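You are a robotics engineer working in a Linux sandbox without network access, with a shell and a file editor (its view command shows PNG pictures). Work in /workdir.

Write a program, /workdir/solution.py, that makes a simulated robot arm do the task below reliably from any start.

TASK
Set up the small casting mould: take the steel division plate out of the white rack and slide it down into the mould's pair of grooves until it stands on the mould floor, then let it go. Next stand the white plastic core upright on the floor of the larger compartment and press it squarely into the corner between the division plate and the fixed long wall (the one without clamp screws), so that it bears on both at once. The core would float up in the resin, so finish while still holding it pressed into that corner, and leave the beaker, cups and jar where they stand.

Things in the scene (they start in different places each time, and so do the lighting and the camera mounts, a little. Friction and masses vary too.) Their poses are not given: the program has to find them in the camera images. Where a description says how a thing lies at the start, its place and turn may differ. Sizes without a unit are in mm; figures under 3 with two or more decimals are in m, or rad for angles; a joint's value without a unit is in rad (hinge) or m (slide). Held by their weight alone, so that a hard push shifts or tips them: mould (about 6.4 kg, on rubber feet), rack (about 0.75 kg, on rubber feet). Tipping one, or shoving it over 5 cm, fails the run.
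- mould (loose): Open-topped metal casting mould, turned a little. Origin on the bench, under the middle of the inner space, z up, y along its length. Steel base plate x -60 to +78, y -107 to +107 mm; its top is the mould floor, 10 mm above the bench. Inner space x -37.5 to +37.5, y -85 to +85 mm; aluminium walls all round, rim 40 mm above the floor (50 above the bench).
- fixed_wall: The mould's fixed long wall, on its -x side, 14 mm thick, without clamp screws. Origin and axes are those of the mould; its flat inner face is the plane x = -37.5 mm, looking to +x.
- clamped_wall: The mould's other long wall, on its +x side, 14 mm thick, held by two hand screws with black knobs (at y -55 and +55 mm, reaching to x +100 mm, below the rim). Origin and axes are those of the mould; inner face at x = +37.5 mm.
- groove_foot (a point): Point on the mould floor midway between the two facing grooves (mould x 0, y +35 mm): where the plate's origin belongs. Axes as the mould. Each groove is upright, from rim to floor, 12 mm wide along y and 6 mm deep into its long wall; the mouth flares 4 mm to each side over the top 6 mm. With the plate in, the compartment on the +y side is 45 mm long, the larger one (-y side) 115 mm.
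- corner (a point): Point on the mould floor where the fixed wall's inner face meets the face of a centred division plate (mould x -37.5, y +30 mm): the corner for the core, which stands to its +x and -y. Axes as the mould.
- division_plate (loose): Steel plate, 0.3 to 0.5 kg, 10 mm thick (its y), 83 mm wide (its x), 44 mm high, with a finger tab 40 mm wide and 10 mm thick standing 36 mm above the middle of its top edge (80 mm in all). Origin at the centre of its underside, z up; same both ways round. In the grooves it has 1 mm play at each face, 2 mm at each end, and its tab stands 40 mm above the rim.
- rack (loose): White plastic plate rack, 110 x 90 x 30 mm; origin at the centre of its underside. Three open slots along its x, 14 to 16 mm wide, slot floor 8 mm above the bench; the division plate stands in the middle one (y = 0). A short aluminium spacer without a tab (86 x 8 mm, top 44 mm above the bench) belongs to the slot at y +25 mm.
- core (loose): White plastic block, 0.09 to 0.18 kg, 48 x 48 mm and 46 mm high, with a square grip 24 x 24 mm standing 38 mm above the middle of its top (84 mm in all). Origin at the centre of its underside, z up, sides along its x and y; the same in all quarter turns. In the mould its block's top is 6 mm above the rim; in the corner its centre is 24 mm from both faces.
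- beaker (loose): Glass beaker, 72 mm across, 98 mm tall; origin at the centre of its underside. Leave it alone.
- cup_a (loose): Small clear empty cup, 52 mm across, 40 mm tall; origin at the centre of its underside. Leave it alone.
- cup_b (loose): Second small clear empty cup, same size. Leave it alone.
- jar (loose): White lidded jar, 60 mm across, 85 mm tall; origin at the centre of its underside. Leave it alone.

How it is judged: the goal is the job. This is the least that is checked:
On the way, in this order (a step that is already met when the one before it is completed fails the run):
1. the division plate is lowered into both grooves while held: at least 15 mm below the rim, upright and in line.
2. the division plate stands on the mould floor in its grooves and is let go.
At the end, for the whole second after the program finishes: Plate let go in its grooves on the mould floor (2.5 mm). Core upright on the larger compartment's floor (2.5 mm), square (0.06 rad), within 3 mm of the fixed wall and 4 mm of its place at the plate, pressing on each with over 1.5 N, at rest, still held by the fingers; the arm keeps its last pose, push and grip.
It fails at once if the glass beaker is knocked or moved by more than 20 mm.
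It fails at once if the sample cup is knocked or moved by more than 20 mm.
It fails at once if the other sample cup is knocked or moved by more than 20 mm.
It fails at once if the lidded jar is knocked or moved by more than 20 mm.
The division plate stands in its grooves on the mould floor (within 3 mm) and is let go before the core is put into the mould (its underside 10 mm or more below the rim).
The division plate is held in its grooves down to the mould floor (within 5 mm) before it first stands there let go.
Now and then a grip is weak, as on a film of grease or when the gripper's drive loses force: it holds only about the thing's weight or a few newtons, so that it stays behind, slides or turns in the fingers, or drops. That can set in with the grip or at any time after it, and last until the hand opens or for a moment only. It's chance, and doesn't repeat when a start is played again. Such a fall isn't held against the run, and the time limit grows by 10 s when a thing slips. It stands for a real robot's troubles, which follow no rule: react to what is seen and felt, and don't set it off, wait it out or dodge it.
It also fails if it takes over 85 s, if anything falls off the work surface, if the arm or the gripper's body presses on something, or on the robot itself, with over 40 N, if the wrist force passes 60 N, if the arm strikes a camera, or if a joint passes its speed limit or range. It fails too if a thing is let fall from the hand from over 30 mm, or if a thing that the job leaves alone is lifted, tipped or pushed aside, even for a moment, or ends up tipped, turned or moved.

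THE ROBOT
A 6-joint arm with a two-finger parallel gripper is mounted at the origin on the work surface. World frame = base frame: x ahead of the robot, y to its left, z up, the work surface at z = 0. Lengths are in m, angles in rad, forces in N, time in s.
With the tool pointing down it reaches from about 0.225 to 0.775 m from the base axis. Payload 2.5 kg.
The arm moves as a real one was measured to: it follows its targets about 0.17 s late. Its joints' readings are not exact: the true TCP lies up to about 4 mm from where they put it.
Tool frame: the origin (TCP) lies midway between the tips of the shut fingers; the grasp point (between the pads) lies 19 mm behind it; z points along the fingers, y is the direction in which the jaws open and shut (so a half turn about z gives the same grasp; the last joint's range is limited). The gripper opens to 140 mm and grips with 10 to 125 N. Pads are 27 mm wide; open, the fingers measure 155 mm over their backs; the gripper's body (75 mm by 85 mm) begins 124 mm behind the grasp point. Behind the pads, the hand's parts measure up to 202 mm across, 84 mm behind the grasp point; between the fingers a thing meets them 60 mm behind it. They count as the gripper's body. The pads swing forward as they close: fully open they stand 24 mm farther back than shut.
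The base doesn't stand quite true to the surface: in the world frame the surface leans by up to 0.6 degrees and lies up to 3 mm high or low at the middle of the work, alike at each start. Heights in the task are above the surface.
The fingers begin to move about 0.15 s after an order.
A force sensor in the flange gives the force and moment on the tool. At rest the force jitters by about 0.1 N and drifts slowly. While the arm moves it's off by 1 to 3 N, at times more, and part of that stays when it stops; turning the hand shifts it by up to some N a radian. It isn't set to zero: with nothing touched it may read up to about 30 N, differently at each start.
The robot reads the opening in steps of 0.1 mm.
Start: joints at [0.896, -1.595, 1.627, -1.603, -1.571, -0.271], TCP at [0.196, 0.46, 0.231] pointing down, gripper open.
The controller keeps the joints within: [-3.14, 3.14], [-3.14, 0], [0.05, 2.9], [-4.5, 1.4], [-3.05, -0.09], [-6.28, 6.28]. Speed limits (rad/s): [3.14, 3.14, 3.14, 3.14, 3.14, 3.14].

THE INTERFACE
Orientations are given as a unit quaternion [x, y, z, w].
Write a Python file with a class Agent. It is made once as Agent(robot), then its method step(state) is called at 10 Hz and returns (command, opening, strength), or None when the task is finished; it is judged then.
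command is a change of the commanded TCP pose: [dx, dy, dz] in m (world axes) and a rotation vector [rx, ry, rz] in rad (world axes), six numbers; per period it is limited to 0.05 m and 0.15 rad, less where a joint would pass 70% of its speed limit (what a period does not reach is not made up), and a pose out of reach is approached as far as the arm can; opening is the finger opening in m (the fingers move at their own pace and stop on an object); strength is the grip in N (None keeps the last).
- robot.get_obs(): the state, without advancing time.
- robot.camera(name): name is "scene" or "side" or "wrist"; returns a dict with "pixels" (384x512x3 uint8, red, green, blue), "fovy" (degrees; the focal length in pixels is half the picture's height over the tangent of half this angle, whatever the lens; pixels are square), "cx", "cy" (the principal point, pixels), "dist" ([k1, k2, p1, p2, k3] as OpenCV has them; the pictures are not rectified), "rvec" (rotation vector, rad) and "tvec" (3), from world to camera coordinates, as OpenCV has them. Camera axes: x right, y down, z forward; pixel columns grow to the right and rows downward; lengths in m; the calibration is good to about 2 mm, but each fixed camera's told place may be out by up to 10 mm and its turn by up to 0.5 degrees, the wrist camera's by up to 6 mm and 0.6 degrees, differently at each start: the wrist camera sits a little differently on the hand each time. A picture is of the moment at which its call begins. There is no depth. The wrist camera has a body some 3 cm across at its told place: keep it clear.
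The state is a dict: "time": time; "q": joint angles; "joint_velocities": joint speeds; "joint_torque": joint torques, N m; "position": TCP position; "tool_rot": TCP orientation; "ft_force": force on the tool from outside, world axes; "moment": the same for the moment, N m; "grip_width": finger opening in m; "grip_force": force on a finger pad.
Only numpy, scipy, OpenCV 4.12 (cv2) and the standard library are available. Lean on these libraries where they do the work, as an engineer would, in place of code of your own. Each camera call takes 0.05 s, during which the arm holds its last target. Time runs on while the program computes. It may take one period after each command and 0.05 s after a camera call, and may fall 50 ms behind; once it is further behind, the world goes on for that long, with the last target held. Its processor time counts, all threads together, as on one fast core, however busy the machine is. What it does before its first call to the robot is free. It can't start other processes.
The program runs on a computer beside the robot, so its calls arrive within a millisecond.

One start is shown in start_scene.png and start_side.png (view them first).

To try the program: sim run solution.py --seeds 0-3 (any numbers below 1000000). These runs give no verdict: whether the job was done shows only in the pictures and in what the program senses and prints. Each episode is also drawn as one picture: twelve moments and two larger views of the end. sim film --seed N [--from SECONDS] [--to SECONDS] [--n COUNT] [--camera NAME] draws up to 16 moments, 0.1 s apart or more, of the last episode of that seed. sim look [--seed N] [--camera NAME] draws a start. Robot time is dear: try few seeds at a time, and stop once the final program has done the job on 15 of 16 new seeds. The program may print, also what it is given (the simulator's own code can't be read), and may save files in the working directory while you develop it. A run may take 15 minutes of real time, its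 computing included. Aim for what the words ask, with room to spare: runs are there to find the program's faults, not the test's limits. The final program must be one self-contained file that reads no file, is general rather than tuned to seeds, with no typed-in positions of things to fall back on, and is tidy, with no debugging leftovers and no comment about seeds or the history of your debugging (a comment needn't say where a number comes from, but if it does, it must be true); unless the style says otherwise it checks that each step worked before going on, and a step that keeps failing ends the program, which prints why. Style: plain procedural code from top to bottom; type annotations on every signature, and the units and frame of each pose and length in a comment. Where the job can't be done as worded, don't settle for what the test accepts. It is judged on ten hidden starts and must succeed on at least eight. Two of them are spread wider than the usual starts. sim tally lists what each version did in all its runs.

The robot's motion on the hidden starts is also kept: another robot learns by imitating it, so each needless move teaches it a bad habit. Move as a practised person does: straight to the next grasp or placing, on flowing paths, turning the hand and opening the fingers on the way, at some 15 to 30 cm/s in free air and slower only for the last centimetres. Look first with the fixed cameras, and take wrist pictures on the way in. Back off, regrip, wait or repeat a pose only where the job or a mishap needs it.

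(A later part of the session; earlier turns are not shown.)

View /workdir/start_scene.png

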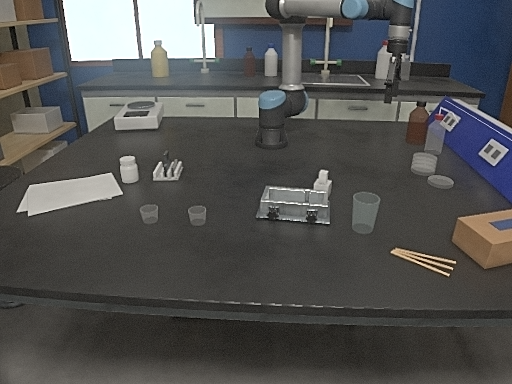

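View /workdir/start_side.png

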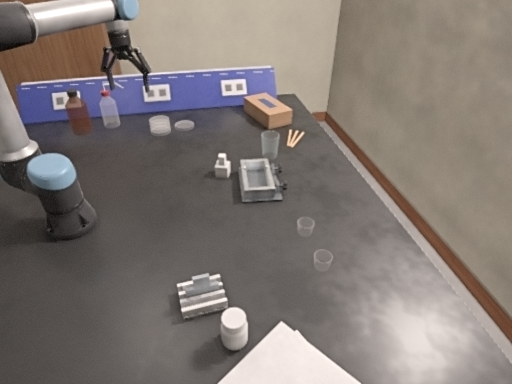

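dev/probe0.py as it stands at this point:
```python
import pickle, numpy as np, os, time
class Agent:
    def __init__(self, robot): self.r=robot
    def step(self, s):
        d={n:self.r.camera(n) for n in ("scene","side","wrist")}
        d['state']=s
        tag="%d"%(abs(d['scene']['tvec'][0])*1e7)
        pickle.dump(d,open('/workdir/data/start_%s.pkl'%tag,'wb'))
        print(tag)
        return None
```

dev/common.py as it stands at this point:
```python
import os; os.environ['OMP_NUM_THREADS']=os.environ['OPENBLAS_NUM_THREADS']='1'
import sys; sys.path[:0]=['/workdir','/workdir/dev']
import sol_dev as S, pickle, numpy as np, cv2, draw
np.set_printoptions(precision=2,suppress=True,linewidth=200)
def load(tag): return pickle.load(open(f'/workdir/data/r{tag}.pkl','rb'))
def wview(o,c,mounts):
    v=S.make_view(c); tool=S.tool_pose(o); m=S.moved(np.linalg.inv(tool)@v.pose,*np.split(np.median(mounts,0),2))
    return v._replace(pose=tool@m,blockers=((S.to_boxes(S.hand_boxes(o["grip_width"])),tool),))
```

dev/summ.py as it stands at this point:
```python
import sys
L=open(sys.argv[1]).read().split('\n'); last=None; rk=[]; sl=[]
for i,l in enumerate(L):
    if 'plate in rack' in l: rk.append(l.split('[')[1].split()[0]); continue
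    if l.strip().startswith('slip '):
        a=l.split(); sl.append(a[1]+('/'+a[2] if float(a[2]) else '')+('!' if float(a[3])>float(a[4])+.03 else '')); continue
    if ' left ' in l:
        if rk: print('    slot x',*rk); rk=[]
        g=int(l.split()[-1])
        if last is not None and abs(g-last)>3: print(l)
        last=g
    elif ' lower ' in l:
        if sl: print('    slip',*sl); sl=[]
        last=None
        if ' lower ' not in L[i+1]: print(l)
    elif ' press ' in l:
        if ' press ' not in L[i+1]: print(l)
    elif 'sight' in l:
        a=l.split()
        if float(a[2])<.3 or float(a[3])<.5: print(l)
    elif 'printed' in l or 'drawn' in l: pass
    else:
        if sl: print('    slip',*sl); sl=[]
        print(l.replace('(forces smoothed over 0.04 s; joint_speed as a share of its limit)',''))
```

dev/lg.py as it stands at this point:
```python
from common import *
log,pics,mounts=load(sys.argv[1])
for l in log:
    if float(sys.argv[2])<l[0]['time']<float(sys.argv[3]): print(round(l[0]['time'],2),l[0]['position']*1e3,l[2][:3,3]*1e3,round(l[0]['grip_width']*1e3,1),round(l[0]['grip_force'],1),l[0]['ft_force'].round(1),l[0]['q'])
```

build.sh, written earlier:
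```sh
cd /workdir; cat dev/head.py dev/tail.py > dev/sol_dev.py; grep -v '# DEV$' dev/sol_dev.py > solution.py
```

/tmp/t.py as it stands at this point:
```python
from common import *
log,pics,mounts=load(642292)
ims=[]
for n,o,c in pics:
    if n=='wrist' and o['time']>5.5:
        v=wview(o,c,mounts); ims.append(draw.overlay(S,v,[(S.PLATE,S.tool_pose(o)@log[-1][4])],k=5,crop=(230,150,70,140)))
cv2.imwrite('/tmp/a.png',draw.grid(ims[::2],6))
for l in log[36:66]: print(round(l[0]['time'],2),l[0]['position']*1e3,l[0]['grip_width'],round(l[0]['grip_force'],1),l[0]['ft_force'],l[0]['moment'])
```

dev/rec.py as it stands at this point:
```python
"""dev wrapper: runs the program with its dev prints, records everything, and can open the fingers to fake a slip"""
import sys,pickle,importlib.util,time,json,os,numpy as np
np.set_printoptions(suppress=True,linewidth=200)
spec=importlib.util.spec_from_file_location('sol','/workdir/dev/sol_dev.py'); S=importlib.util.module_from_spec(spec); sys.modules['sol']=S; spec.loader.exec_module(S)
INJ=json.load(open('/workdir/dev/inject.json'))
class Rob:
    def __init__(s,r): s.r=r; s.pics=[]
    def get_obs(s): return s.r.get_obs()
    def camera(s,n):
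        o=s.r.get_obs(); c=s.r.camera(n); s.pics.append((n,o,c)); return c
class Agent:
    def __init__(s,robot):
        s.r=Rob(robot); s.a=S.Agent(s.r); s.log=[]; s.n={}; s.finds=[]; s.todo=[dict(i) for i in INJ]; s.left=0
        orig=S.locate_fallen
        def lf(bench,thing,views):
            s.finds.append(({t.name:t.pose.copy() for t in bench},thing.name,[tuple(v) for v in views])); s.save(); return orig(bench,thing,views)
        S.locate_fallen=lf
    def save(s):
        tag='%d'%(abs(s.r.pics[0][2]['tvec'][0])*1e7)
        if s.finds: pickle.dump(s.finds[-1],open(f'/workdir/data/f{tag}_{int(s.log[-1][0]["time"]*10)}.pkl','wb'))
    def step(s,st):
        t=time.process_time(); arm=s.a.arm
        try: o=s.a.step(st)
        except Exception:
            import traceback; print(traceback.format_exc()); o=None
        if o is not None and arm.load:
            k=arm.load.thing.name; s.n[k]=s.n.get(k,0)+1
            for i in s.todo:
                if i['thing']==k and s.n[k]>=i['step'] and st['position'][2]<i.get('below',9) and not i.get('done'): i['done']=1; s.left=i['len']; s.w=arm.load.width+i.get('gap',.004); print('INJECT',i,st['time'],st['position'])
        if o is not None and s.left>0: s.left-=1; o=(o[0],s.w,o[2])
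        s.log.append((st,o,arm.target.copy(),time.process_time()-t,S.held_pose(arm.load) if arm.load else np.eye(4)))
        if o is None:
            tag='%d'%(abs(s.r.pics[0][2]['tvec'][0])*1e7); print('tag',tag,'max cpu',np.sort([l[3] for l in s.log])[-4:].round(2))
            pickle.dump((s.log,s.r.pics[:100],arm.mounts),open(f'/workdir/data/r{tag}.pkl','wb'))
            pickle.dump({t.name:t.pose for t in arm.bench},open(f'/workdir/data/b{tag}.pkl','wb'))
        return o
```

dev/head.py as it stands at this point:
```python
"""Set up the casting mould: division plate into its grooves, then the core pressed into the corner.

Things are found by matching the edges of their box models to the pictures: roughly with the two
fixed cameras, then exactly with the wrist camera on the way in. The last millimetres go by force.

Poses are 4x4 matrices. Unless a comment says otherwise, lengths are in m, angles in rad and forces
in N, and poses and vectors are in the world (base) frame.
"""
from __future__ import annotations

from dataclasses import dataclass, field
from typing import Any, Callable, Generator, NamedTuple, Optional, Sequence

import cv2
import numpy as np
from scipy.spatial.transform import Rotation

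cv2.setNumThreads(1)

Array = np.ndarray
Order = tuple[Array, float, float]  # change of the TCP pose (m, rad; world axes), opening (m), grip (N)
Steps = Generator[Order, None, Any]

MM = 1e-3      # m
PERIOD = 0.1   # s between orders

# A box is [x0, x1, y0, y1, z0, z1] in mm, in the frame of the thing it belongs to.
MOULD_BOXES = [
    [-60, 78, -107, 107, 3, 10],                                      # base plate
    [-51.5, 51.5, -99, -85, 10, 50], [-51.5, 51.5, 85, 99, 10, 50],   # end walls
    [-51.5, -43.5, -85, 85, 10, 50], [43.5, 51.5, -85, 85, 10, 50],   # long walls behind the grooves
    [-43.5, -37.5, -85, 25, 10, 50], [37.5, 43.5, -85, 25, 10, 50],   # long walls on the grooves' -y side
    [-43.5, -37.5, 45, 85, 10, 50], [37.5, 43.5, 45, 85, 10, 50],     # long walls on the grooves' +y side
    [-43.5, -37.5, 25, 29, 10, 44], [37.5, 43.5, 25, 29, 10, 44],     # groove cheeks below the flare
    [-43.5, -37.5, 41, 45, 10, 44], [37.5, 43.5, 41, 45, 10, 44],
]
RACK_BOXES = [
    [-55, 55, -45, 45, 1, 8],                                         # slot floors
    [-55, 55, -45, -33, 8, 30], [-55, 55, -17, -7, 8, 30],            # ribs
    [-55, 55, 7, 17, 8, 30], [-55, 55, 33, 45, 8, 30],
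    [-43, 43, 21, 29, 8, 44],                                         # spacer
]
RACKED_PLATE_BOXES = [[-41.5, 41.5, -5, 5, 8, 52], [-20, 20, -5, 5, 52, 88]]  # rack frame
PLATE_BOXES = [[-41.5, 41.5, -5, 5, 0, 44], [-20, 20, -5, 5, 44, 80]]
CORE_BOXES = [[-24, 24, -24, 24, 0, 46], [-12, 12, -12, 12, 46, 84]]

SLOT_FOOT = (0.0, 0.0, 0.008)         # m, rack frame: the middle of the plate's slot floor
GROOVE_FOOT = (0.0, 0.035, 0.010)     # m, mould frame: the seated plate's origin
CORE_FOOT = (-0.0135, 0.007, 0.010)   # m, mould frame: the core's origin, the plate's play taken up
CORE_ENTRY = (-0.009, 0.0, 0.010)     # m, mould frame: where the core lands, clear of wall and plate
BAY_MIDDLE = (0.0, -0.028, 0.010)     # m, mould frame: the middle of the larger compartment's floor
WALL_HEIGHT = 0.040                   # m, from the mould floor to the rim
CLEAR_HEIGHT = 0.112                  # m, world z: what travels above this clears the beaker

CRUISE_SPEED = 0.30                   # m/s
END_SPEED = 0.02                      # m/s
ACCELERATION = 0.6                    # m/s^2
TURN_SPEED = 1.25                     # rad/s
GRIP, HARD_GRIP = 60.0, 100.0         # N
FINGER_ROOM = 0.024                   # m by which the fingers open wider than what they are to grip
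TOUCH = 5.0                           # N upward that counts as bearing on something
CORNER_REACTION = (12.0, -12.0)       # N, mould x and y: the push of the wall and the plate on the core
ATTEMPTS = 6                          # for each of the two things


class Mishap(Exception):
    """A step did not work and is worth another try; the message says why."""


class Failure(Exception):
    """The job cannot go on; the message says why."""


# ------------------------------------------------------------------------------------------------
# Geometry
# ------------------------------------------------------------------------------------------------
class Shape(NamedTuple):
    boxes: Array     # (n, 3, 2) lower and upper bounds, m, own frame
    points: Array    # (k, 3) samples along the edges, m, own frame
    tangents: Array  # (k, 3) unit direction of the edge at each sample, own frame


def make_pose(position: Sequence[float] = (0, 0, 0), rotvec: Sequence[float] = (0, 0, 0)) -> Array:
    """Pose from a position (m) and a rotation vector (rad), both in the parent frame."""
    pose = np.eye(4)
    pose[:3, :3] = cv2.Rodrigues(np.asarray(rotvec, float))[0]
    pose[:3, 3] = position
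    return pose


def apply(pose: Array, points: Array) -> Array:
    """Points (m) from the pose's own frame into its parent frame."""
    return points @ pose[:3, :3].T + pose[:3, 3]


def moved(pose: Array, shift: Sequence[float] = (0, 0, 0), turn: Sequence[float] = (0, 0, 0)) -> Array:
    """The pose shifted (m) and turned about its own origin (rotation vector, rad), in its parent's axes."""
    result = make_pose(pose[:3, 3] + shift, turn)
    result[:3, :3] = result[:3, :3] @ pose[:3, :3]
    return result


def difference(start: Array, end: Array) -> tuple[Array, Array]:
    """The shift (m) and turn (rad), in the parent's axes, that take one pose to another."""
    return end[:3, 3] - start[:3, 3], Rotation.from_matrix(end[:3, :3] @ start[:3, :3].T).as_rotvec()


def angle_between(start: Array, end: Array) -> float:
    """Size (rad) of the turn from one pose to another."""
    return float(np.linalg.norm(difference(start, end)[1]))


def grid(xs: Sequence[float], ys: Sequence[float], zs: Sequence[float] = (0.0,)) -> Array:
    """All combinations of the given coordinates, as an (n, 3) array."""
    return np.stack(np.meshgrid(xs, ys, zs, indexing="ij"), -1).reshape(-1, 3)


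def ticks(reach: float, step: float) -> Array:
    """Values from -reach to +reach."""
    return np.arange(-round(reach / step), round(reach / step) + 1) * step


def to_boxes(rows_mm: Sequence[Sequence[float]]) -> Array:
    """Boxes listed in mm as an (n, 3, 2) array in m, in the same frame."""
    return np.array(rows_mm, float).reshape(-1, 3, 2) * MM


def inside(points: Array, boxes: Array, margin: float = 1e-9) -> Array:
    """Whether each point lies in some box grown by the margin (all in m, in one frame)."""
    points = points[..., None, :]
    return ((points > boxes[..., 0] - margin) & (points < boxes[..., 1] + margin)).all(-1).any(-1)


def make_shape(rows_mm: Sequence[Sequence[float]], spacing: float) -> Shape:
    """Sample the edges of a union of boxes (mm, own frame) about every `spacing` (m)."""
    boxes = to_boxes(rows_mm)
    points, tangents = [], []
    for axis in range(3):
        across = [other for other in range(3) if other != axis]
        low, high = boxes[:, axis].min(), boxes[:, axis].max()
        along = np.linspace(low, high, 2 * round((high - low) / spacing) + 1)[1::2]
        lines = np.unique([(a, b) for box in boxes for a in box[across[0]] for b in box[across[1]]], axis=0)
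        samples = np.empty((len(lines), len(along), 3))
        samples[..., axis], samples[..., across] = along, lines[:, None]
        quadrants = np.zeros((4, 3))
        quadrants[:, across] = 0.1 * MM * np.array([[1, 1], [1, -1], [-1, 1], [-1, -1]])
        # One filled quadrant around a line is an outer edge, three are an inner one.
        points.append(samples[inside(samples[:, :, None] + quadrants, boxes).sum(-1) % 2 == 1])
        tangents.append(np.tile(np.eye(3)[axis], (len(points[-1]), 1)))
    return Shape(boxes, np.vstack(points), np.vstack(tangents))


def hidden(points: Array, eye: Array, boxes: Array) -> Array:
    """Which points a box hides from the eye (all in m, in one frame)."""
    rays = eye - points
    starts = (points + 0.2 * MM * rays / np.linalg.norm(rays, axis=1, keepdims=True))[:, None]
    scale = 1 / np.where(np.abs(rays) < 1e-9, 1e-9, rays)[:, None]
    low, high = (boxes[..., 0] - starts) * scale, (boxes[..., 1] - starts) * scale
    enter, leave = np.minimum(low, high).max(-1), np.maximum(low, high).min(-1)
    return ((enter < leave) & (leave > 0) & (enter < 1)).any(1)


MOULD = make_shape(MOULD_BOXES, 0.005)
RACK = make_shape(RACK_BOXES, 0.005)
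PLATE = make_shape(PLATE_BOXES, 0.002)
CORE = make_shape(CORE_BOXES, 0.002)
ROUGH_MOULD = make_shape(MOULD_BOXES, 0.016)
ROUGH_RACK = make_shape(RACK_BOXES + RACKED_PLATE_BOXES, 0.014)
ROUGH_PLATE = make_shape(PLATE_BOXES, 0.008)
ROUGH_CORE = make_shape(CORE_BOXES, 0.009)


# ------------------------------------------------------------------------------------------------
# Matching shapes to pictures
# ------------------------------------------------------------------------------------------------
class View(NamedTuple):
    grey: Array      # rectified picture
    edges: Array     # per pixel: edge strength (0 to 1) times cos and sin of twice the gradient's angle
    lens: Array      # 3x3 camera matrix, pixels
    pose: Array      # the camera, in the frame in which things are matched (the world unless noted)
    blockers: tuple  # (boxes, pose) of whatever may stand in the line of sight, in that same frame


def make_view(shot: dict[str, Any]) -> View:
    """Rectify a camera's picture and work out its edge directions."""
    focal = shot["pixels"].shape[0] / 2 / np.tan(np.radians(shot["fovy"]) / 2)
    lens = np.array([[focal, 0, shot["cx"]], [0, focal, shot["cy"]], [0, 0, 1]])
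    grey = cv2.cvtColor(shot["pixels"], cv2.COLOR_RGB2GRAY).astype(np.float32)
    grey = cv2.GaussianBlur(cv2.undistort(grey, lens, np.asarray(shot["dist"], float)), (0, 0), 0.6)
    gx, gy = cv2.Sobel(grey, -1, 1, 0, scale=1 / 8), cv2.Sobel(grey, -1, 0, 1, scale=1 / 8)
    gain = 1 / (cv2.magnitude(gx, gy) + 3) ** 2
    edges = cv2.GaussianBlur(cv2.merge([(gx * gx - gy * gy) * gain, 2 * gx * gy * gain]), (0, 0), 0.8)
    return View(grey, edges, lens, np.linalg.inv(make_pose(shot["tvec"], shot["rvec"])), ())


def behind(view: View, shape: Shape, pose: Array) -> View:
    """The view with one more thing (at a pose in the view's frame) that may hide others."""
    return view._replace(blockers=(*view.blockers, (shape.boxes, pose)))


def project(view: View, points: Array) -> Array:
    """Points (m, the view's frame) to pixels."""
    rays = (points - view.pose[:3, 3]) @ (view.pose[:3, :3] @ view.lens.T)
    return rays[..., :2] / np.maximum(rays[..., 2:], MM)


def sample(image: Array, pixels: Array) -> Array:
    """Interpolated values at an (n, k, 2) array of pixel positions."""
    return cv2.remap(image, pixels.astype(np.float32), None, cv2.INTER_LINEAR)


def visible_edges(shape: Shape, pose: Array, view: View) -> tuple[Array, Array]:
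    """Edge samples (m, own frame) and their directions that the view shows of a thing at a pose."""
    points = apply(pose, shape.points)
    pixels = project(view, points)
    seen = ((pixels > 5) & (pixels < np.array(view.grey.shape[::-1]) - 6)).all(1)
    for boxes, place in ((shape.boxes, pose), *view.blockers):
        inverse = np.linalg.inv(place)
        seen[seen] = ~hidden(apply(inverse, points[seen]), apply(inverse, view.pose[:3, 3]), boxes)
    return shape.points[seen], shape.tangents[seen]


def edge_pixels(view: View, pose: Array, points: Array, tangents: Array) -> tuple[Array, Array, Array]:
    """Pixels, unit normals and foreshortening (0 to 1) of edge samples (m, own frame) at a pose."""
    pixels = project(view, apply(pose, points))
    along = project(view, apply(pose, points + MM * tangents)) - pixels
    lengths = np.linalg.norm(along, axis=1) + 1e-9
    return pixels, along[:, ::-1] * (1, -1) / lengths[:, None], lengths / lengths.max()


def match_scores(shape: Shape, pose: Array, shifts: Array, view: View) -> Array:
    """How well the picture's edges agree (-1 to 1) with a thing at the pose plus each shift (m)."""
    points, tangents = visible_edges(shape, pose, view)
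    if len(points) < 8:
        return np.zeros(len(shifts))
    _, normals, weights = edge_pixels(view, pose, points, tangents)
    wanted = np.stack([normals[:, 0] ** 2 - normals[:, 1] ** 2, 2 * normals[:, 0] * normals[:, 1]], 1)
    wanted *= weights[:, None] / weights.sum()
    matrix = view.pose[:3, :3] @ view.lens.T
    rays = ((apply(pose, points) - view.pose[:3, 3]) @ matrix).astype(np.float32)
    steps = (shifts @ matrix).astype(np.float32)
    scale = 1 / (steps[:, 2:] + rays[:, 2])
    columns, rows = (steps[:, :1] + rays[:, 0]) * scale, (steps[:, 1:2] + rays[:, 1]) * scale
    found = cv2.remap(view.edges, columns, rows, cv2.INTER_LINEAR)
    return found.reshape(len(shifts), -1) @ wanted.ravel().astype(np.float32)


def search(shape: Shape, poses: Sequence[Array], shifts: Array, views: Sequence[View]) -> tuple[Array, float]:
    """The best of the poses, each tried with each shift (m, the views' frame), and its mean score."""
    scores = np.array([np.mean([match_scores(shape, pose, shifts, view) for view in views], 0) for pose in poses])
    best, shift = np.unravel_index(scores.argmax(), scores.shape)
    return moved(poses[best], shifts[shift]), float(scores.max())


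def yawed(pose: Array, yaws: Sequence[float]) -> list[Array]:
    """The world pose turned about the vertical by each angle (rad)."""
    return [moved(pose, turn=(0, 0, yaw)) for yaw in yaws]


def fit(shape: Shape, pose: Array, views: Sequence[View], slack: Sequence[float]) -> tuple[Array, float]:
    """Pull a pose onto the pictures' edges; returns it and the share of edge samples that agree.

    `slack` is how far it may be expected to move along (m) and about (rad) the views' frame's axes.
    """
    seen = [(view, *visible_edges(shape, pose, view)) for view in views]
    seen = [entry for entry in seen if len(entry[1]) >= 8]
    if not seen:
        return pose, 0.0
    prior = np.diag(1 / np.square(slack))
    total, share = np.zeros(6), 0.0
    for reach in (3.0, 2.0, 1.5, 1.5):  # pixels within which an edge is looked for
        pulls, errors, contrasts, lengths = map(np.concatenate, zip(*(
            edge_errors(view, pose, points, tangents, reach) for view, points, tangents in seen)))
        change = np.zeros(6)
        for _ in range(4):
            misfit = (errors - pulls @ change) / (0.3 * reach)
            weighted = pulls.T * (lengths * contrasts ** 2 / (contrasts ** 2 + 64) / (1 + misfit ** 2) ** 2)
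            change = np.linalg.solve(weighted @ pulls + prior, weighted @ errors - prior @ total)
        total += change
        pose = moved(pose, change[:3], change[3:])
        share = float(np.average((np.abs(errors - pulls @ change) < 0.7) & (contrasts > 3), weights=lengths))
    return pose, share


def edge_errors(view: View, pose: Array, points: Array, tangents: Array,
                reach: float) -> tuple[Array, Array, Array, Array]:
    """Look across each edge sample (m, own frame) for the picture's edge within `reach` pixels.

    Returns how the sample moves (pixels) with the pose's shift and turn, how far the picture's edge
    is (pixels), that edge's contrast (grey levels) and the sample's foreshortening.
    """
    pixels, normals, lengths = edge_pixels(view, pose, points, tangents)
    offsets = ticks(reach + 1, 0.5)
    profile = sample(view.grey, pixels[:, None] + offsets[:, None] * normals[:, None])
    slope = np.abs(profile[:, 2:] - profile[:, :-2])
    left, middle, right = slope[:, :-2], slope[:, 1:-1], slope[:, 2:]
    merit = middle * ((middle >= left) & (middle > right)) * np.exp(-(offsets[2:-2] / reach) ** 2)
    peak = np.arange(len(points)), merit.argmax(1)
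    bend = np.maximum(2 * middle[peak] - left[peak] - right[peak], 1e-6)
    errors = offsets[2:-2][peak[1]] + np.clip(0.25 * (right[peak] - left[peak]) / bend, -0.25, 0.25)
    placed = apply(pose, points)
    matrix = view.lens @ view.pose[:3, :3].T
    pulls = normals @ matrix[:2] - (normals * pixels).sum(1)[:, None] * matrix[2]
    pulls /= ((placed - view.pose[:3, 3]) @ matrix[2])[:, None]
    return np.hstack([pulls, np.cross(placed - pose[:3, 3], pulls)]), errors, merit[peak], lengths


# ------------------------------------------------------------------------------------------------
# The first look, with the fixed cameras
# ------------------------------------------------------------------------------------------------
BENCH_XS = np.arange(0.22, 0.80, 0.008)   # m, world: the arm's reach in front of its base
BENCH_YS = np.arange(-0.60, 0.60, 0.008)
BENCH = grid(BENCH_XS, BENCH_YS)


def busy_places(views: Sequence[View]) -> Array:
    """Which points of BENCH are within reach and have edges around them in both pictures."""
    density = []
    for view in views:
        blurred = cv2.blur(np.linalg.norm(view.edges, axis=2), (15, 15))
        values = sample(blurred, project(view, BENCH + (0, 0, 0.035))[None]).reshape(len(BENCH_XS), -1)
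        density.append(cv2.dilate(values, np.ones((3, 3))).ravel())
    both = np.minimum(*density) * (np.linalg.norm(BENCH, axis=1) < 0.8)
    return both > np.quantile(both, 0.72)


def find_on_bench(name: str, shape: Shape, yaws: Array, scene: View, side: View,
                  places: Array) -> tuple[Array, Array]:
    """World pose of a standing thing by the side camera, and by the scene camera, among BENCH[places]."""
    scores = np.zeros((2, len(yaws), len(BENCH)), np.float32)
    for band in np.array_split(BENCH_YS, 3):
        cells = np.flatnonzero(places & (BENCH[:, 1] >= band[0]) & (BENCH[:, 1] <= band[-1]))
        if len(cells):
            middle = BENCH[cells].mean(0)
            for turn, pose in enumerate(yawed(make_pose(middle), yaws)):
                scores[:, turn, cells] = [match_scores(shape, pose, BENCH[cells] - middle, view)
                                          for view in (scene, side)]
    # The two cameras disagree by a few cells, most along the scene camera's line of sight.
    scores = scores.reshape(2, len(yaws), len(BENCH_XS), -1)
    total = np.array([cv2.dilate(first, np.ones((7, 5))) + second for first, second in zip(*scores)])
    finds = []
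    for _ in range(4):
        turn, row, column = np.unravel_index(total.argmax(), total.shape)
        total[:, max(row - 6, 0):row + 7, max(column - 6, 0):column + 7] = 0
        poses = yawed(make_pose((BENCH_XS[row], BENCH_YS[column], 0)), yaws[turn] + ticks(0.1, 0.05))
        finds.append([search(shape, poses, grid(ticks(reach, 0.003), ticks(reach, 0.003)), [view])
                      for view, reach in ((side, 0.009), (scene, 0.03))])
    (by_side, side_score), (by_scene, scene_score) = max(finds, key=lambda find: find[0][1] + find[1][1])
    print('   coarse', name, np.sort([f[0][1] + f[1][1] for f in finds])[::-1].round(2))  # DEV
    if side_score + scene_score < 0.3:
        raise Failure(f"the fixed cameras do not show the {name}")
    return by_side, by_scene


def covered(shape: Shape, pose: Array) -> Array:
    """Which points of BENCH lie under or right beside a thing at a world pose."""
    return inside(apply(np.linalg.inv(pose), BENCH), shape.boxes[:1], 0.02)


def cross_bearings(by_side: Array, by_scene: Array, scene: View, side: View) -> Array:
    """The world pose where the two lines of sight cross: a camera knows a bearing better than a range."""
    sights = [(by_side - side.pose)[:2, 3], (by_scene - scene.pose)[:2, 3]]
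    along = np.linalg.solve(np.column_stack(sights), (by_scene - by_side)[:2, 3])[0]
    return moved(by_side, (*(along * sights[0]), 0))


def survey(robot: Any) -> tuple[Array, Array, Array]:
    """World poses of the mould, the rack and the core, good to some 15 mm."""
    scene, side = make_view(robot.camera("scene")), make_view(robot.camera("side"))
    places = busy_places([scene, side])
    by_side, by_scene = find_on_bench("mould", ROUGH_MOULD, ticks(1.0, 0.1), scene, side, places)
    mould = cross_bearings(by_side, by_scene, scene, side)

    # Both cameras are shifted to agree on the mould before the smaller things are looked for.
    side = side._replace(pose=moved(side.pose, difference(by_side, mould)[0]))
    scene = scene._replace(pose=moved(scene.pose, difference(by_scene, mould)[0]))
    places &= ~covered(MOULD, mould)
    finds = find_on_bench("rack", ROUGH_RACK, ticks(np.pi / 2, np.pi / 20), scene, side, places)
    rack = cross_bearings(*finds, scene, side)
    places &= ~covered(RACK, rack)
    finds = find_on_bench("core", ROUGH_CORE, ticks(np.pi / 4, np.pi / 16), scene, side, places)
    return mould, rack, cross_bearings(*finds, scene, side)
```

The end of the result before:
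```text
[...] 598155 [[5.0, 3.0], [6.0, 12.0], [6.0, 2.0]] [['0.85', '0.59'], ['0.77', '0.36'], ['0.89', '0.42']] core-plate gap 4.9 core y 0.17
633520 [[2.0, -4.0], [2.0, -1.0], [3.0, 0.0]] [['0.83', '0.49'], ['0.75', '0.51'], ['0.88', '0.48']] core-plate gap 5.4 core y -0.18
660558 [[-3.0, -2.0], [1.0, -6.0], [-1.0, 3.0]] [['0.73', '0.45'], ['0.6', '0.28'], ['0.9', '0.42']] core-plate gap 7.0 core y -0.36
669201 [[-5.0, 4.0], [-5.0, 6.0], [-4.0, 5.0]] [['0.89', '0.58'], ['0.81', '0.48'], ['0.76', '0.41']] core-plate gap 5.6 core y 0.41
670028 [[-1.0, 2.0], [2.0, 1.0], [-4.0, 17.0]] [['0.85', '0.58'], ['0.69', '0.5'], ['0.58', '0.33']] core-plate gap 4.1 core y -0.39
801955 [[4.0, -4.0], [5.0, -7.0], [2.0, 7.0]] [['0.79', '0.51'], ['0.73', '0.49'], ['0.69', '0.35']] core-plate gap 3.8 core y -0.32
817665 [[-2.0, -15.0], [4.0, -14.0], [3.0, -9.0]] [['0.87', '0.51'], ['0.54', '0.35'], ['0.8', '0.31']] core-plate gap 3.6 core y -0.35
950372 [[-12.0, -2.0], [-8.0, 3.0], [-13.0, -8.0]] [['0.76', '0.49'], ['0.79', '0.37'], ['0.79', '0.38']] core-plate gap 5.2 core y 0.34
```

```bash
cd /workdir; sed -i 's/CORE_ENTRY = (-0.009, 0.0, 0.010)     #/CORE_ENTRY = (-0.008, -0.002, 0.010)  #/' dev/head.py; sh dev/build.sh
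sim run dev/probe0.py --seeds 100-123 > /dev/null
cat > dev/t_survey.py <<'E'
from common import *
from sol_dev import *
import glob,io,contextlib
ims=[]
for f in sorted(glob.glob('data/start_*.pkl')):
    d=pickle.load(open(f,'rb'))
    class R:
        def camera(s,n): return d[n]
    o=io.StringIO()
    with contextlib.redirect_stdout(o): m,r,c=survey(R())
    sc=[l.split('[')[1].split()[:2] for l in o.getvalue().split('\n') if l]
    print(f[11:-4],sc,*[(p[:2,3].round(2).tolist(),round(np.arctan2(p[1,0],p[0,0]),1).item()) for p in (m,r,c)])
    ims.append(draw.overlay(S,make_view(d['side']),[(ROUGH_MOULD,m),(ROUGH_RACK,r),(ROUGH_CORE,c)],k=1.4,crop=(130,110,230,260)))
cv2.imwrite('/tmp/a.png',draw.grid(ims,6))
E
python3 dev/t_survey.py
python3 - <<'E'
r=open('dev/rec.py').read()
r=r.replace("        try: o=s.a.step(st)","        if s.left>0 and s.mask and st['grip_width']>s.w-.002: st=dict(st,grip_force=60.)\n        try: o=s.a.step(st)")
r=r.replace("s.left=0\n","s.left=0; s.mask=False\n",1)
r=r.replace("i['done']=1; s.left","i['done']=1; s.mask=i.get('mask'); arm.load.pose[0,3]+=i.get('dx',0); s.left")
r=r.replace("        if o is not None and s.left>0:","        if o is not None and o[1]>0: s.left=0\n        if o is not None and s.left>0:")
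open('dev/rec.py','w').write(r)
E
echo '[{"thing":"plate","step":2,"len":0,"dx":0.0035},{"thing":"core","step":14,"below":0.07,"len":99,"gap":-0.00008,"mask":1}]' > dev/inject.json
sim run dev/rec.py --seeds 20 > /tmp/o.txt; python3 dev/summ.py /tmp/o.txt; grep -E " press | lower " /tmp/o.txt | head -150 | cut -c1-70 | paste - - 
```

View /tmp/a.png

```text
1086030 [['0.98', '0.59'], ['0.61', '0.32'], ['0.77', '0.33']] ([0.56, -0.07], -0.3) ([0.55, 0.29], -0.6) ([0.53, -0.34], -0.8)
1092826 [['0.84', '0.51'], ['0.59', '0.32'], ['0.55', '0.4']] ([0.59, 0.01], -0.2) ([0.44, -0.21], 0.5) ([0.45, 0.29], 0.3)
1113858 [['0.77', '0.5'], ['0.8', '0.55'], ['0.9', '0.42']] ([0.47, 0.01], -0.4) ([0.52, 0.21], -0.1) ([0.45, -0.29], 0.4)
342768 [['0.89', '0.6'], ['0.8', '0.41'], ['0.81', '0.47']] ([0.61, -0.12], -0.3) ([0.63, -0.31], -0.2) ([0.36, 0.35], -0.3)
354304 [['0.74', '0.46'], ['0.54', '0.3'], ['0.74', '0.39']] ([0.45, 0.13], -0.4) ([0.55, 0.33], 0.2) ([0.6, -0.27], 0.7)
469837 [['0.82', '0.58'], ['0.82', '0.46'], ['0.87', '0.44']] ([0.6, -0.03], -0.2) ([0.47, -0.29], 0.2) ([0.56, 0.24], -0.0)
535311 [['0.78', '0.57'], ['0.66', '0.39'], ['0.93', '0.42']] ([0.49, 0.01], 0.0) ([0.56, 0.27], 0.3) ([0.58, -0.18], -0.5)
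605937 [['0.86', '0.53'], ['0.65', '0.49'], ['0.82', '0.45']] ([0.52, 0.02], 0.2) ([0.4, 0.2], 0.2) ([0.51, -0.36], 0.6)
620867 [['0.95', '0.59'], ['0.7', '0.39'], ['0.58', '0.37']] ([0.54, 0.04], 0.4) ([0.48, -0.34], -0.3) ([0.48, 0.25], -0.5)
622224 [['0.82', '0.54'], ['0.56', '0.38'], ['0.8', '0.39']] ([0.54, -0.01], 0.3) ([0.56, 0.21], 0.3) ([0.51, -0.19], 0.1)
687173 [['0.89', '0.54'], ['0.79', '0.45'], ['0.69', '0.41']] ([0.47, 0.01], 0.2) ([0.44, -0.33], -0.0) ([0.4, 0.31], 0.7)
711202 [['0.88', '0.57'], ['0.59', '0.39'], ['0.75', '0.39']] ([0.49, -0.0], -0.3) ([0.56, 0.22], -0.7) ([0.6, -0.27], -0.8)
723372 [['0.84', '0.49'], ['0.73', '0.4'], ['0.82', '0.43']] ([0.46, 0.08], -0.1) ([0.58, -0.34], 0.1) ([0.58, 0.36], -0.7)
729442 [['0.92', '0.69'], ['0.59', '0.45'], ['0.79', '0.38']] ([0.58, -0.03], 0.1) ([0.43, 0.22], -0.4) ([0.63, -0.2], -0.4)
761305 [['0.91', '0.59'], ['0.64', '0.45'], ['0.97', '0.46']] ([0.58, -0.01], -0.0) ([0.48, 0.37], -0.3) ([0.4, -0.24], 0.1)
788751 [['0.98', '0.59'], ['0.75', '0.44'], ['0.64', '0.32']] ([0.57, -0.08], 0.2) ([0.44, -0.35], 0.1) ([0.48, 0.25], 0.2)
824437 [['0.93', '0.62'], ['0.78', '0.41'], ['0.83', '0.4']] ([0.61, -0.01], 0.0) ([0.43, -0.37], -0.2) ([0.57, 0.22], -0.0)
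856254 [['0.9', '0.61'], ['0.63', '0.39'], ['0.87', '0.4']] ([0.6, -0.02], -0.2) ([0.62, 0.24], -0.5) ([0.53, -0.28], -0.4)
858473 [['0.96', '0.55'], ['0.82', '0.5'], ['0.6', '0.31']] ([0.46, 0.03], 0.1) ([0.57, -0.16], -0.2) ([0.4, 0.28], -0.5)
891035 [['0.91', '0.69'], ['0.56', '0.38'], ['0.79', '0.45']] ([0.5, -0.04], -0.2) ([0.57, 0.27], -0.8) ([0.63, -0.34], 0.5)
898107 [['0.84', '0.57'], ['0.72', '0.44'], ['0.77', '0.34']] ([0.49, 0.03], 0.0) ([0.64, -0.26], -0.1) ([0.46, 0.22], 0.0)
912852 [['0.89', '0.56'], ['0.77', '0.4'], ['0.8', '0.41']] ([0.57, 0.01], -0.1) ([0.6, -0.32], 0.1) ([0.42, 0.31], 0.5)
957350 [['0.88', '0.59'], ['0.78', '0.45'], ['0.75', '0.35']] ([0.55, -0.04], 0.0) ([0.55, -0.39], -0.2) ([0.57, 0.37], 0.8)
963858 [['0.87', '0.53'], ['0.66', '0.34'], ['0.73', '0.34']] ([0.58, -0.13], 0.2) ([0.5, 0.27], 0.7) ([0.49, -0.38], 0.0)
seed 20: ran (21.48 s, 0.43 s of it while the program computed)
  peaks : {'wrist_N': 18.03, 'joint_speed': 0.35}
       coarse mould [0.92 0.68 0.51 0.5 ]
       coarse rack [0.66 0.45 0.4  0.29]
       coarse core [0.68 0.36 0.35 0.32]
    slot x -5.7 -5.7 -5.6 -5.7 -6.3 -6.4 -6.3 -6.4 -6.8
    slip 0
    INJECT {'thing': 'plate', 'step': 2, 'len': 0, 'dx': 0.0035, 'done': 1} 4.2333 [0.53553239 0.21253784 0.05169257]
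    slip -2 -2 -2 -2 -2 -2 -2 -2 -2 -2
    10.53 lower 0.09 [-2.   0.1  7.1]
    The plate stands in its grooves (10.8 s).
    slip 0 0 0 0 0 0 0 0 0 0 0
    17.53 lower 8.72 [-1.1  0.7  0. ]
    INJECT {'thing': 'core', 'step': 14, 'below': 0.07, 'len': 99, 'gap': -8e-05, 'mask': 1, 'done': 1} 17.5333 [ 0.4846262  -0.04881178  0.06832188]
    18.43 lower -1.63 [-2.5  0.9  8.6]
    20.13 press [-1.56  0.95 -1.47] [ 10.6 -11.7   7.8]
    slip 0
    The core is held pressed into the corner (20.1 s).
    tag 421534 max cpu [0.08 0.09 0.12 0.72]
1 run

    6.73 lower 47.19 [-0.1  0.5  0. ]	    6.83 lower 46.15 [-0.1  1.   0.6]
    6.93 lower 44.77 [-0.3  0.5 -0. ]	    7.03 lower 43.11 [-0.7  0.5  0.8]
    7.13 lower 41.35 [-0.5  0.2  0.8]	    7.23 lower 39.65 [0.3 1.2 7. ]
    7.33 lower 38.98 [-1.3  2.  16.3]	    7.43 lower 39.30 [-1.4  1.2 10.8]
    7.53 lower 39.40 [-1.2  0.7 10.1]	    7.83 lower 40.83 [-0.4  1.4  0.4]
    7.93 lower 41.59 [0.  0.5 0.1]	    8.03 lower 40.85 [0.1 0.7 0.1]
    8.13 lower 39.40 [-0.   1.1  0.5]	    8.23 lower 37.70 [-0.   0.6  0.7]
    8.33 lower 35.93 [-0.5  0.6  0.5]	    8.43 lower 34.14 [-0.3  0.7  0.3]
    8.53 lower 32.36 [-0.1  0.6 -0.5]	    8.63 lower 30.55 [-0.   0.5  0.4]
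    8.73 lower 28.76 [-0.2  0.4  0. ]	    8.83 lower 26.95 [-0.   0.9  0.6]
    8.93 lower 25.16 [-0.6  0.3  0.3]	    9.03 lower 23.36 [-0.2 -0.2  0.3]
    9.13 lower 21.56 [0.2 0.  0.3]	    9.23 lower 19.76 [-0.3  0.6  0.2]
    9.33 lower 17.96 [-0.   0.3  1.1]	    9.43 lower 16.17 [0.1 0.2 1.5]
    9.53 lower 14.37 [0.6 0.1 0.8]	    9.63 lower 12.57 [0.1 0.3 0.7]
    9.73 lower 10.77 [0.5 0.2 0.5]	    9.83 lower 8.97 [-0.1  0.3  0.7]
    9.93 lower 7.18 [-0.1  0.5  1. ]	    10.03 lower 5.51 [0.2 0.4 0.7]
    10.13 lower 4.08 [-0.   0.1  0.4]	    10.23 lower 2.91 [0.4 0.2 0.2]
    10.33 lower 1.91 [0.4 0.4 0.5]	    10.43 lower 0.97 [0.1 0.3 0.7]
    10.53 lower 0.09 [-2.   0.1  7.1]	    17.03 lower 16.39 [-0.1  0.4  0.2]
    17.13 lower 15.27 [-0.   0.1  0.4]	    17.23 lower 13.92 [-0.2 -0.2  0.6]
    17.33 lower 12.26 [-0.5 -0.8  0.4]	    17.43 lower 10.51 [-1.  -0.1  0.1]
    17.53 lower 8.72 [-1.1  0.7  0. ]	    17.63 lower 6.94 [-0.1  0.9  0.5]
    17.73 lower 5.29 [-0.4  0.1  0.5]	    17.83 lower 3.89 [0.1 0.8 0. ]
    17.93 lower 2.76 [-0.1  0.1  0.2]	    18.03 lower 1.77 [-0.2  0.5 -0.1]
    18.13 lower 0.85 [-0.5 -0.2  0.5]	    18.23 lower -0.06 [-0.9  0.4  0.5]
    18.33 lower -0.96 [-0.2 -0.1  0.2]	    18.43 lower -1.63 [-2.5  0.9  8.6]
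    18.53 press [ 5.69 -9.03 -2.11] [-2.1  0.4  8.5]	    18.63 press [ 5.44 -8.83 -1.98] [-0.3 -0.   1.4]
    18.73 press [ 4.64 -8.16 -1.82] [-0.1  0.2  0.3]	    18.83 press [ 3.63 -7.22 -1.74] [0.2 0.6 0.2]
    18.93 press [ 2.58 -6.18 -1.77] [ 0.4  0.2 -0.6]	    19.03 press [ 1.5  -5.08 -1.86] [ 0.5  0.1 -0.6]
    19.13 press [ 0.49 -4.   -1.93] [0.2 0.  0.6]	    19.23 press [-0.45 -2.96 -1.94] [ 2.4 -0.5  1.2]
    19.33 press [-0.89 -2.08 -1.71] [ 6.  -1.4  1.4]	    19.43 press [-1.26 -1.2  -1.49] [ 8.7 -2.2  1.2]
    19.53 press [-1.48 -0.35 -1.37] [10.5 -2.5  1.9]	    19.63 press [-1.59  0.39 -1.35] [11.7 -4.8  2.2]
    19.73 press [-1.62  0.62 -1.34] [11.6 -7.7  3. ]	    19.83 press [-1.61  0.77 -1.36] [11.4 -9.7  4. ]
    19.93 press [-1.59  0.87 -1.4 ] [ 11.  -10.5   5.4]	    20.03 press [-1.57  0.91 -1.44] [ 10.8 -11.2   6.9]
    20.13 press [-1.56  0.95 -1.47] [ 10.6 -11.7   7.8]
```

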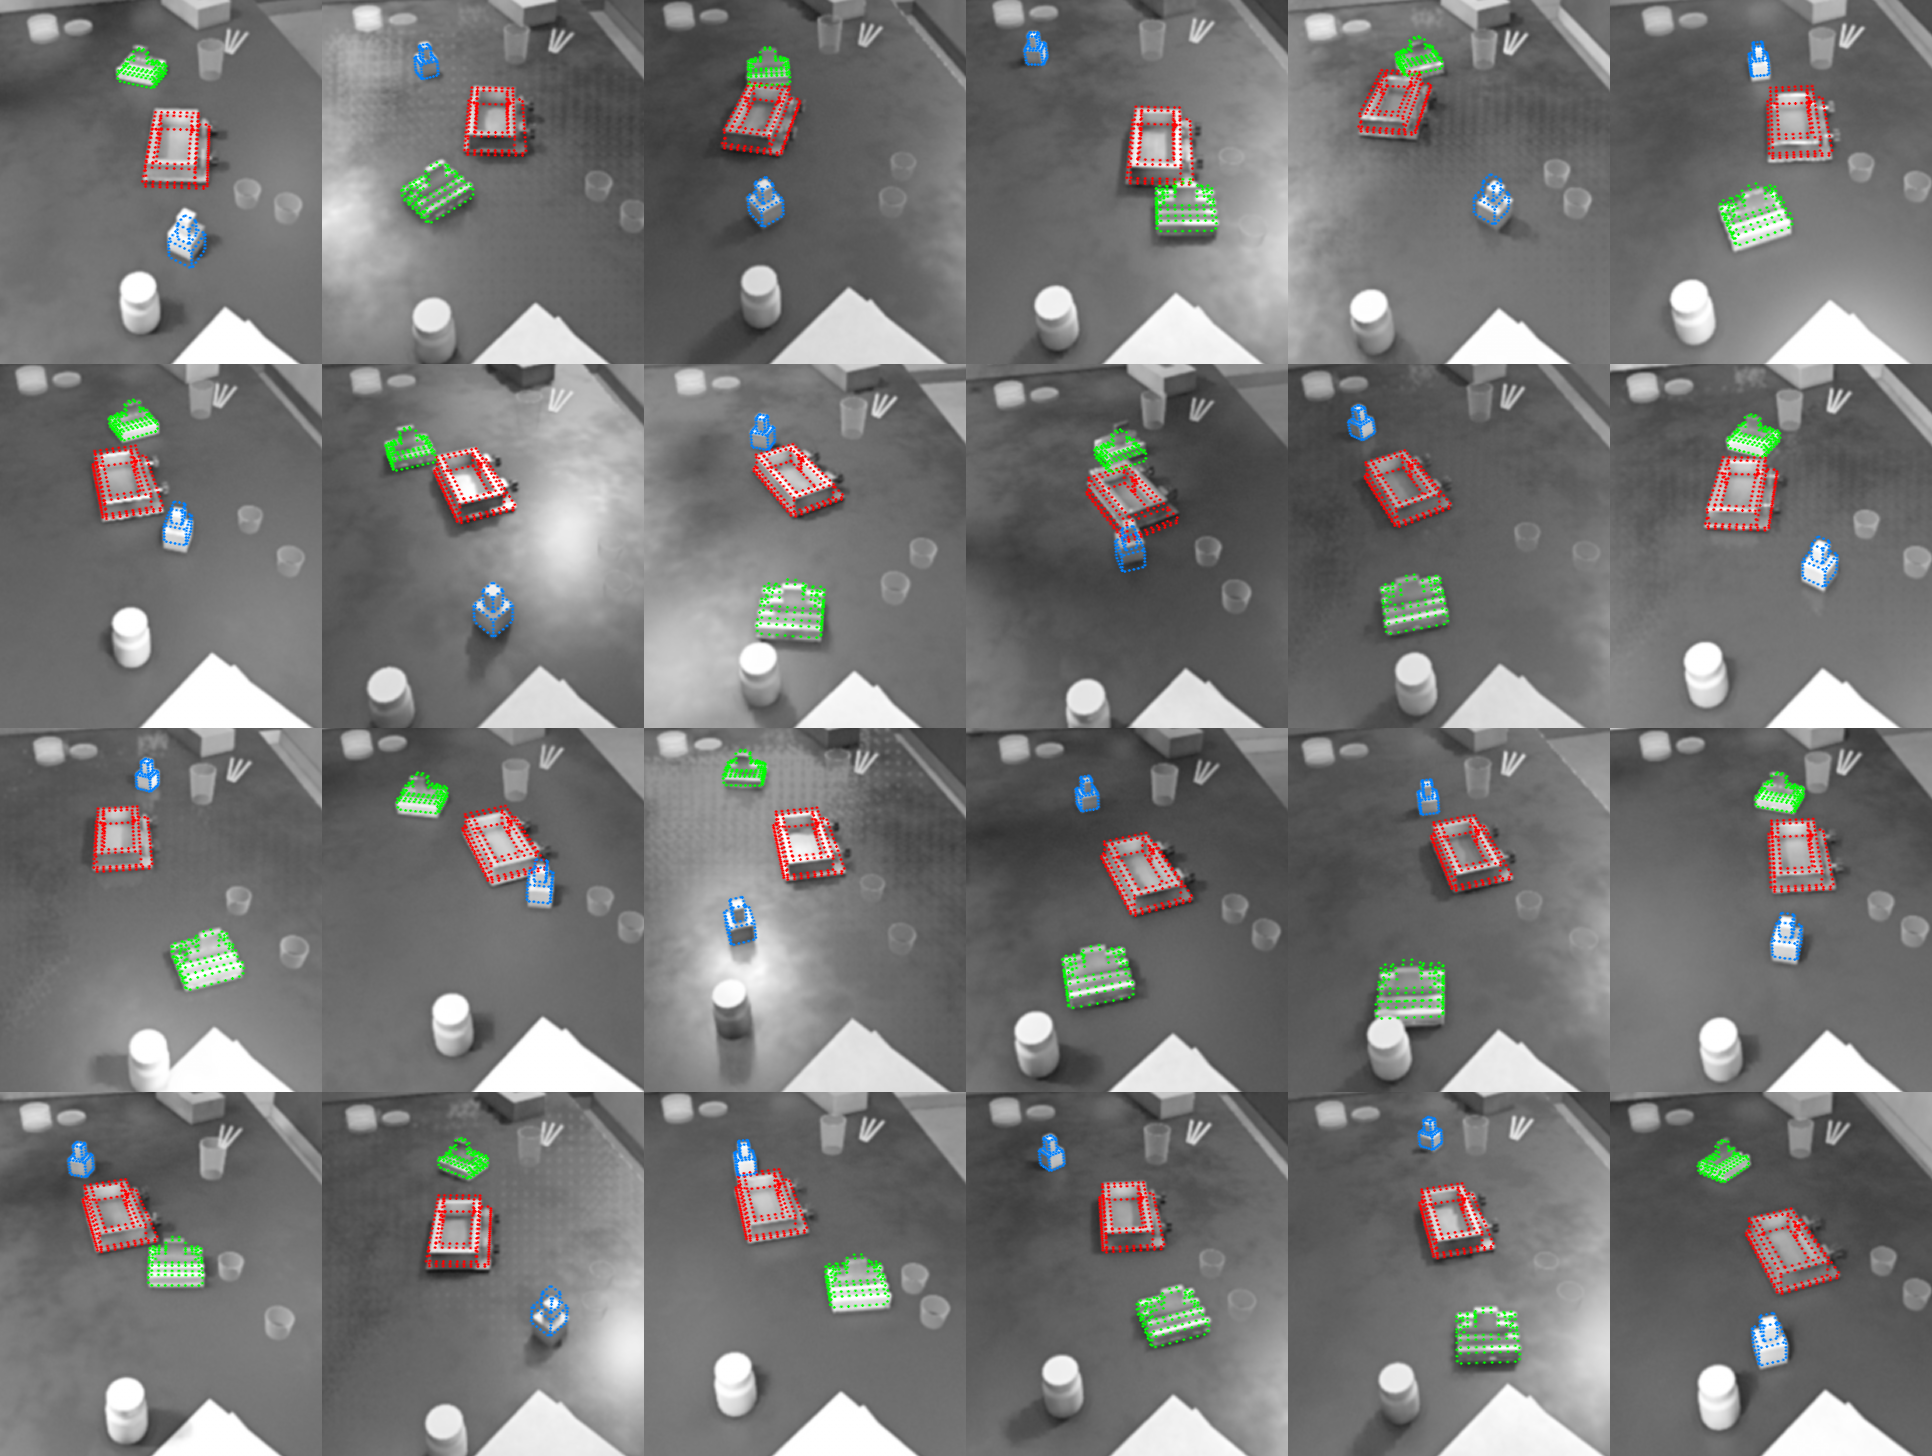

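```bash
cd /workdir; python3 dev/lg.py 421534 17.5 18.0 | cut -c1-90
echo '[{"thing":"plate","step":16,"below":0.08,"len":99,"gap":0.0003,"mask":1},{"thing":"core","step":14,"below":0.066,"len":99,"gap":0.0003,"mask":1}]' > dev/inject.json
sim run dev/rec.py --seeds 21 > /tmp/o.txt; python3 dev/summ.py /tmp/o.txt; grep -E " press " /tmp/o.txt | head -40 | cut -c1-70 | paste - - 
echo '[{"thing":"plate","step":7,"len":2},{"thing":"core","step":13,"below":0.165,"len":3}]' > dev/inject.json
sim run dev/rec.py --seeds 22-23 > /tmp/o2.txt; python3 dev/summ.py /tmp/o2.txt; tail -3 /tmp/o2.txt
```

```text
17.53 [484.63 -48.81  68.32] [484.71 -48.85  64.03] 22.0 61.2 [ 8.9 -7.9  0.3] [-0.38 -1.5
17.63 [484.62 -48.81  66.54] [484.71 -48.85  62.78] 22.0 60.0 [10.  -7.7  0.8] [-0.38 -1.5
17.73 [484.61 -48.81  64.9 ] [484.71 -48.85  61.83] 23.9 60.0 [ 9.7 -8.6  0.8] [-0.38 -1.5
17.83 [484.61 -48.81  63.5 ] [484.71 -48.85  60.93] 24.0 60.0 [10.1 -7.9  0.4] [-0.38 -1.5
17.93 [484.61 -48.81  62.36] [484.71 -48.85  60.03] 24.0 60.0 [10.  -8.5  0.5] [-0.38 -1.5
seed 21: ran (22.48 s, 0.43 s of it while the program computed)
  peaks : {'wrist_N': 17.86, 'joint_speed': 0.37}
       coarse mould [0.75 0.52 0.38 0.35]
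       coarse rack [0.56 0.29 0.23 0.23]
       coarse core [0.88 0.45 0.4  0.31]
    slot x -4.3 -4.4 -4.3 -4.6 -4.5 -4.5 -4.5 -4.6 -4.5 -4.7 -4.5 -4.5 -4.6
    slip 0 0 0 0 0 0 0 0 0 0 0
    8.93 lower 26.79 [0.1 0.  0. ]
    INJECT {'thing': 'plate', 'step': 16, 'below': 0.08, 'len': 99, 'gap': 0.0003, 'mask': 1, 'done': 1} 8.9333 [0.57982715 0.02306702 0.07972812]
    10.93 lower -2.51 [-0.5  0.6  5.1]
    The plate stands in its grooves (11.2 s).
    slip 0 0 0 0 2 2 2 2 0 2 2
    18.03 lower 6.89 [0.4 0.3 0.5]
    INJECT {'thing': 'core', 'step': 14, 'below': 0.066, 'len': 99, 'gap': 0.0003, 'mask': 1, 'done': 1} 18.0333 [ 0.56011577 -0.0087054   0.06544814]
    19.13 lower -4.36 [-1.9  0.4  9.2]
    21.13 press [-0.31  1.11 -3.99] [ 10.7 -11.    9. ]
    slip 0
    The core is held pressed into the corner (21.1 s).
    tag 339064 max cpu [0.11 0.13 0.13 0.73]
1 run

    19.23 press [ 5.91 -8.93 -4.42] [-3.3 -0.2 13.7]	    19.33 press [ 5.73 -8.82 -4.3 ] [ 0.4 -0.5  4.4]
    19.43 press [ 5.13 -8.33 -4.23] [ 0.7 -0.2  2.4]	    19.53 press [ 4.18 -7.45 -4.21] [0.5 0.3 1.7]
    19.63 press [ 3.2  -6.44 -4.22] [ 1.  -0.8  1.6]	    19.73 press [ 2.22 -5.38 -4.23] [ 1.1 -0.   1.9]
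    19.83 press [ 1.25 -4.34 -4.24] [ 0.9 -0.4  2.1]	    19.93 press [ 0.52 -3.36 -4.15] [ 3.3 -1.9  2.4]
    20.03 press [ 0.12 -2.49 -3.94] [ 6.9 -2.6  2.2]	    20.13 press [-0.13 -1.69 -3.76] [ 8.5 -3.5  2.8]
    20.23 press [-0.28 -1.07 -3.67] [ 9.9 -3.8  3.1]	    20.33 press [-0.35 -0.62 -3.67] [10.8 -4.7  3.5]
    20.43 press [-0.38 -0.25 -3.7 ] [11.3 -5.2  4.4]	    20.53 press [-0.39  0.15 -3.76] [11.6 -5.2  4.8]
    20.63 press [-0.38  0.52 -3.84] [12.3 -5.4  5.5]	    20.73 press [-0.35  0.74 -3.89] [11.5 -7.1  6.3]
    20.83 press [-0.32  0.86 -3.93] [11.2 -8.7  7.3]	    20.93 press [-0.3   0.95 -3.96] [ 11.  -10.4   8.1]
    21.03 press [-0.3   1.06 -3.98] [ 10.7 -10.7   8.4]	    21.13 press [-0.31  1.11 -3.99] [ 10.7 -11.    9. ]
seed 22: stopped at 28.34 s: the force at the wrist passed 60 N (28.34 s, 1.27 s of it while the program computed)
  peaks : {'wrist_N': 62.13, 'joint_speed': 0.46}
       coarse mould [0.88 0.56 0.44 0.4 ]
       coarse rack [0.66 0.44 0.41 0.36]
       coarse core [0.89 0.44 0.35 0.27]
    slot x -2.6 -1.3 -0.6 -0.7 -1.9 -2.2 -2.6 -3. -3.4 -4.2 -4.1 -3.5
    slip 0 0 0 0
    INJECT {'thing': 'plate', 'step': 7, 'len': 2, 'done': 1} 4.5333 [0.49996485 0.36078094 0.11861873]
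    4.78 left 0.269 grip 0.0136 0
    slip 2
    At 5.0 s the plate slipped out of the fingers.
       slots 0.0
       finds 0.77 0.76
       found [501.4 288.3   5.5] [-0.  1.  0.] 0.76
    12.57 lower -5.42 [-11.2  -9.9  21.7]
    slip 0 0 0 0 0 -2 -2 0 0 0 0 0 0 0
    19.37 lower 2.21 [-0.9  0.2  5.6]
    The plate stands in its grooves (19.8 s).
    25.72 left 0.461 grip 0.0237 10
    25.97 left 0.419 grip 0.0215 65
    slip 0 0 2 2 4 2 4 4 0
    INJECT {'thing': 'core', 'step': 13, 'below': 0.165, 'len': 3, 'done': 1} 27.6167 [0.61042165 0.0165503  0.15753037]
    27.97 left 0.020 grip 0.0281 0
    slip 2 0 -4
seed 23: stopped at 27.49 s: the force at the wrist passed 60 N (27.49 s, 1.29 s of it while the program computed)
  peaks : {'wrist_N': 63.13, 'joint_speed': 0.44}
       coarse mould [0.88 0.57 0.53 0.44]
       coarse rack [0.89 0.5  0.48 0.4 ]
       coarse core [0.75 0.45 0.35 0.32]
    slot x -0.2 -0.2 -0.1 0.1 -0.8 -0.6 -0.7 -0.8 -0.9
    5.46 left 0.482 grip 0.0079 61
    slip 0 2 2 2
    INJECT {'thing': 'plate', 'step': 7, 'len': 2, 'done': 1} 6.2083 [ 0.52109054 -0.22329173  0.12529406]
    6.46 left 0.302 grip 0.0136 0
    slip 6
    At 6.7 s the plate slipped out of the fingers.
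       slots 0.02
       finds 0.74 0.73
       found [ 496.8 -137.7    3.7] [0. 1. 0.] 0.73
    14.44 lower -3.61 [-5.   5.  11.3]
    slip 0 0 0 0 0 0 2 0 0 0 0 0 0 0
    21.24 lower 2.30 [-4.5 -4.6 13.7]
    The plate stands in its grooves (21.6 s).
    slip 0 0 0 0 0 0 0 -2
    INJECT {'thing': 'core', 'step': 13, 'below': 0.165, 'len': 3, 'done': 1} 26.8417 [0.52656043 0.09933173 0.14919347]
    27.19 left 0.016 grip 0.0281 0
    slip -2 0
2 run

seed 22 drawn, picture: /workdir/pics/film_67_22.png
seed 23 drawn, picture: /workdir/pics/film_67_23.png
2 run
```

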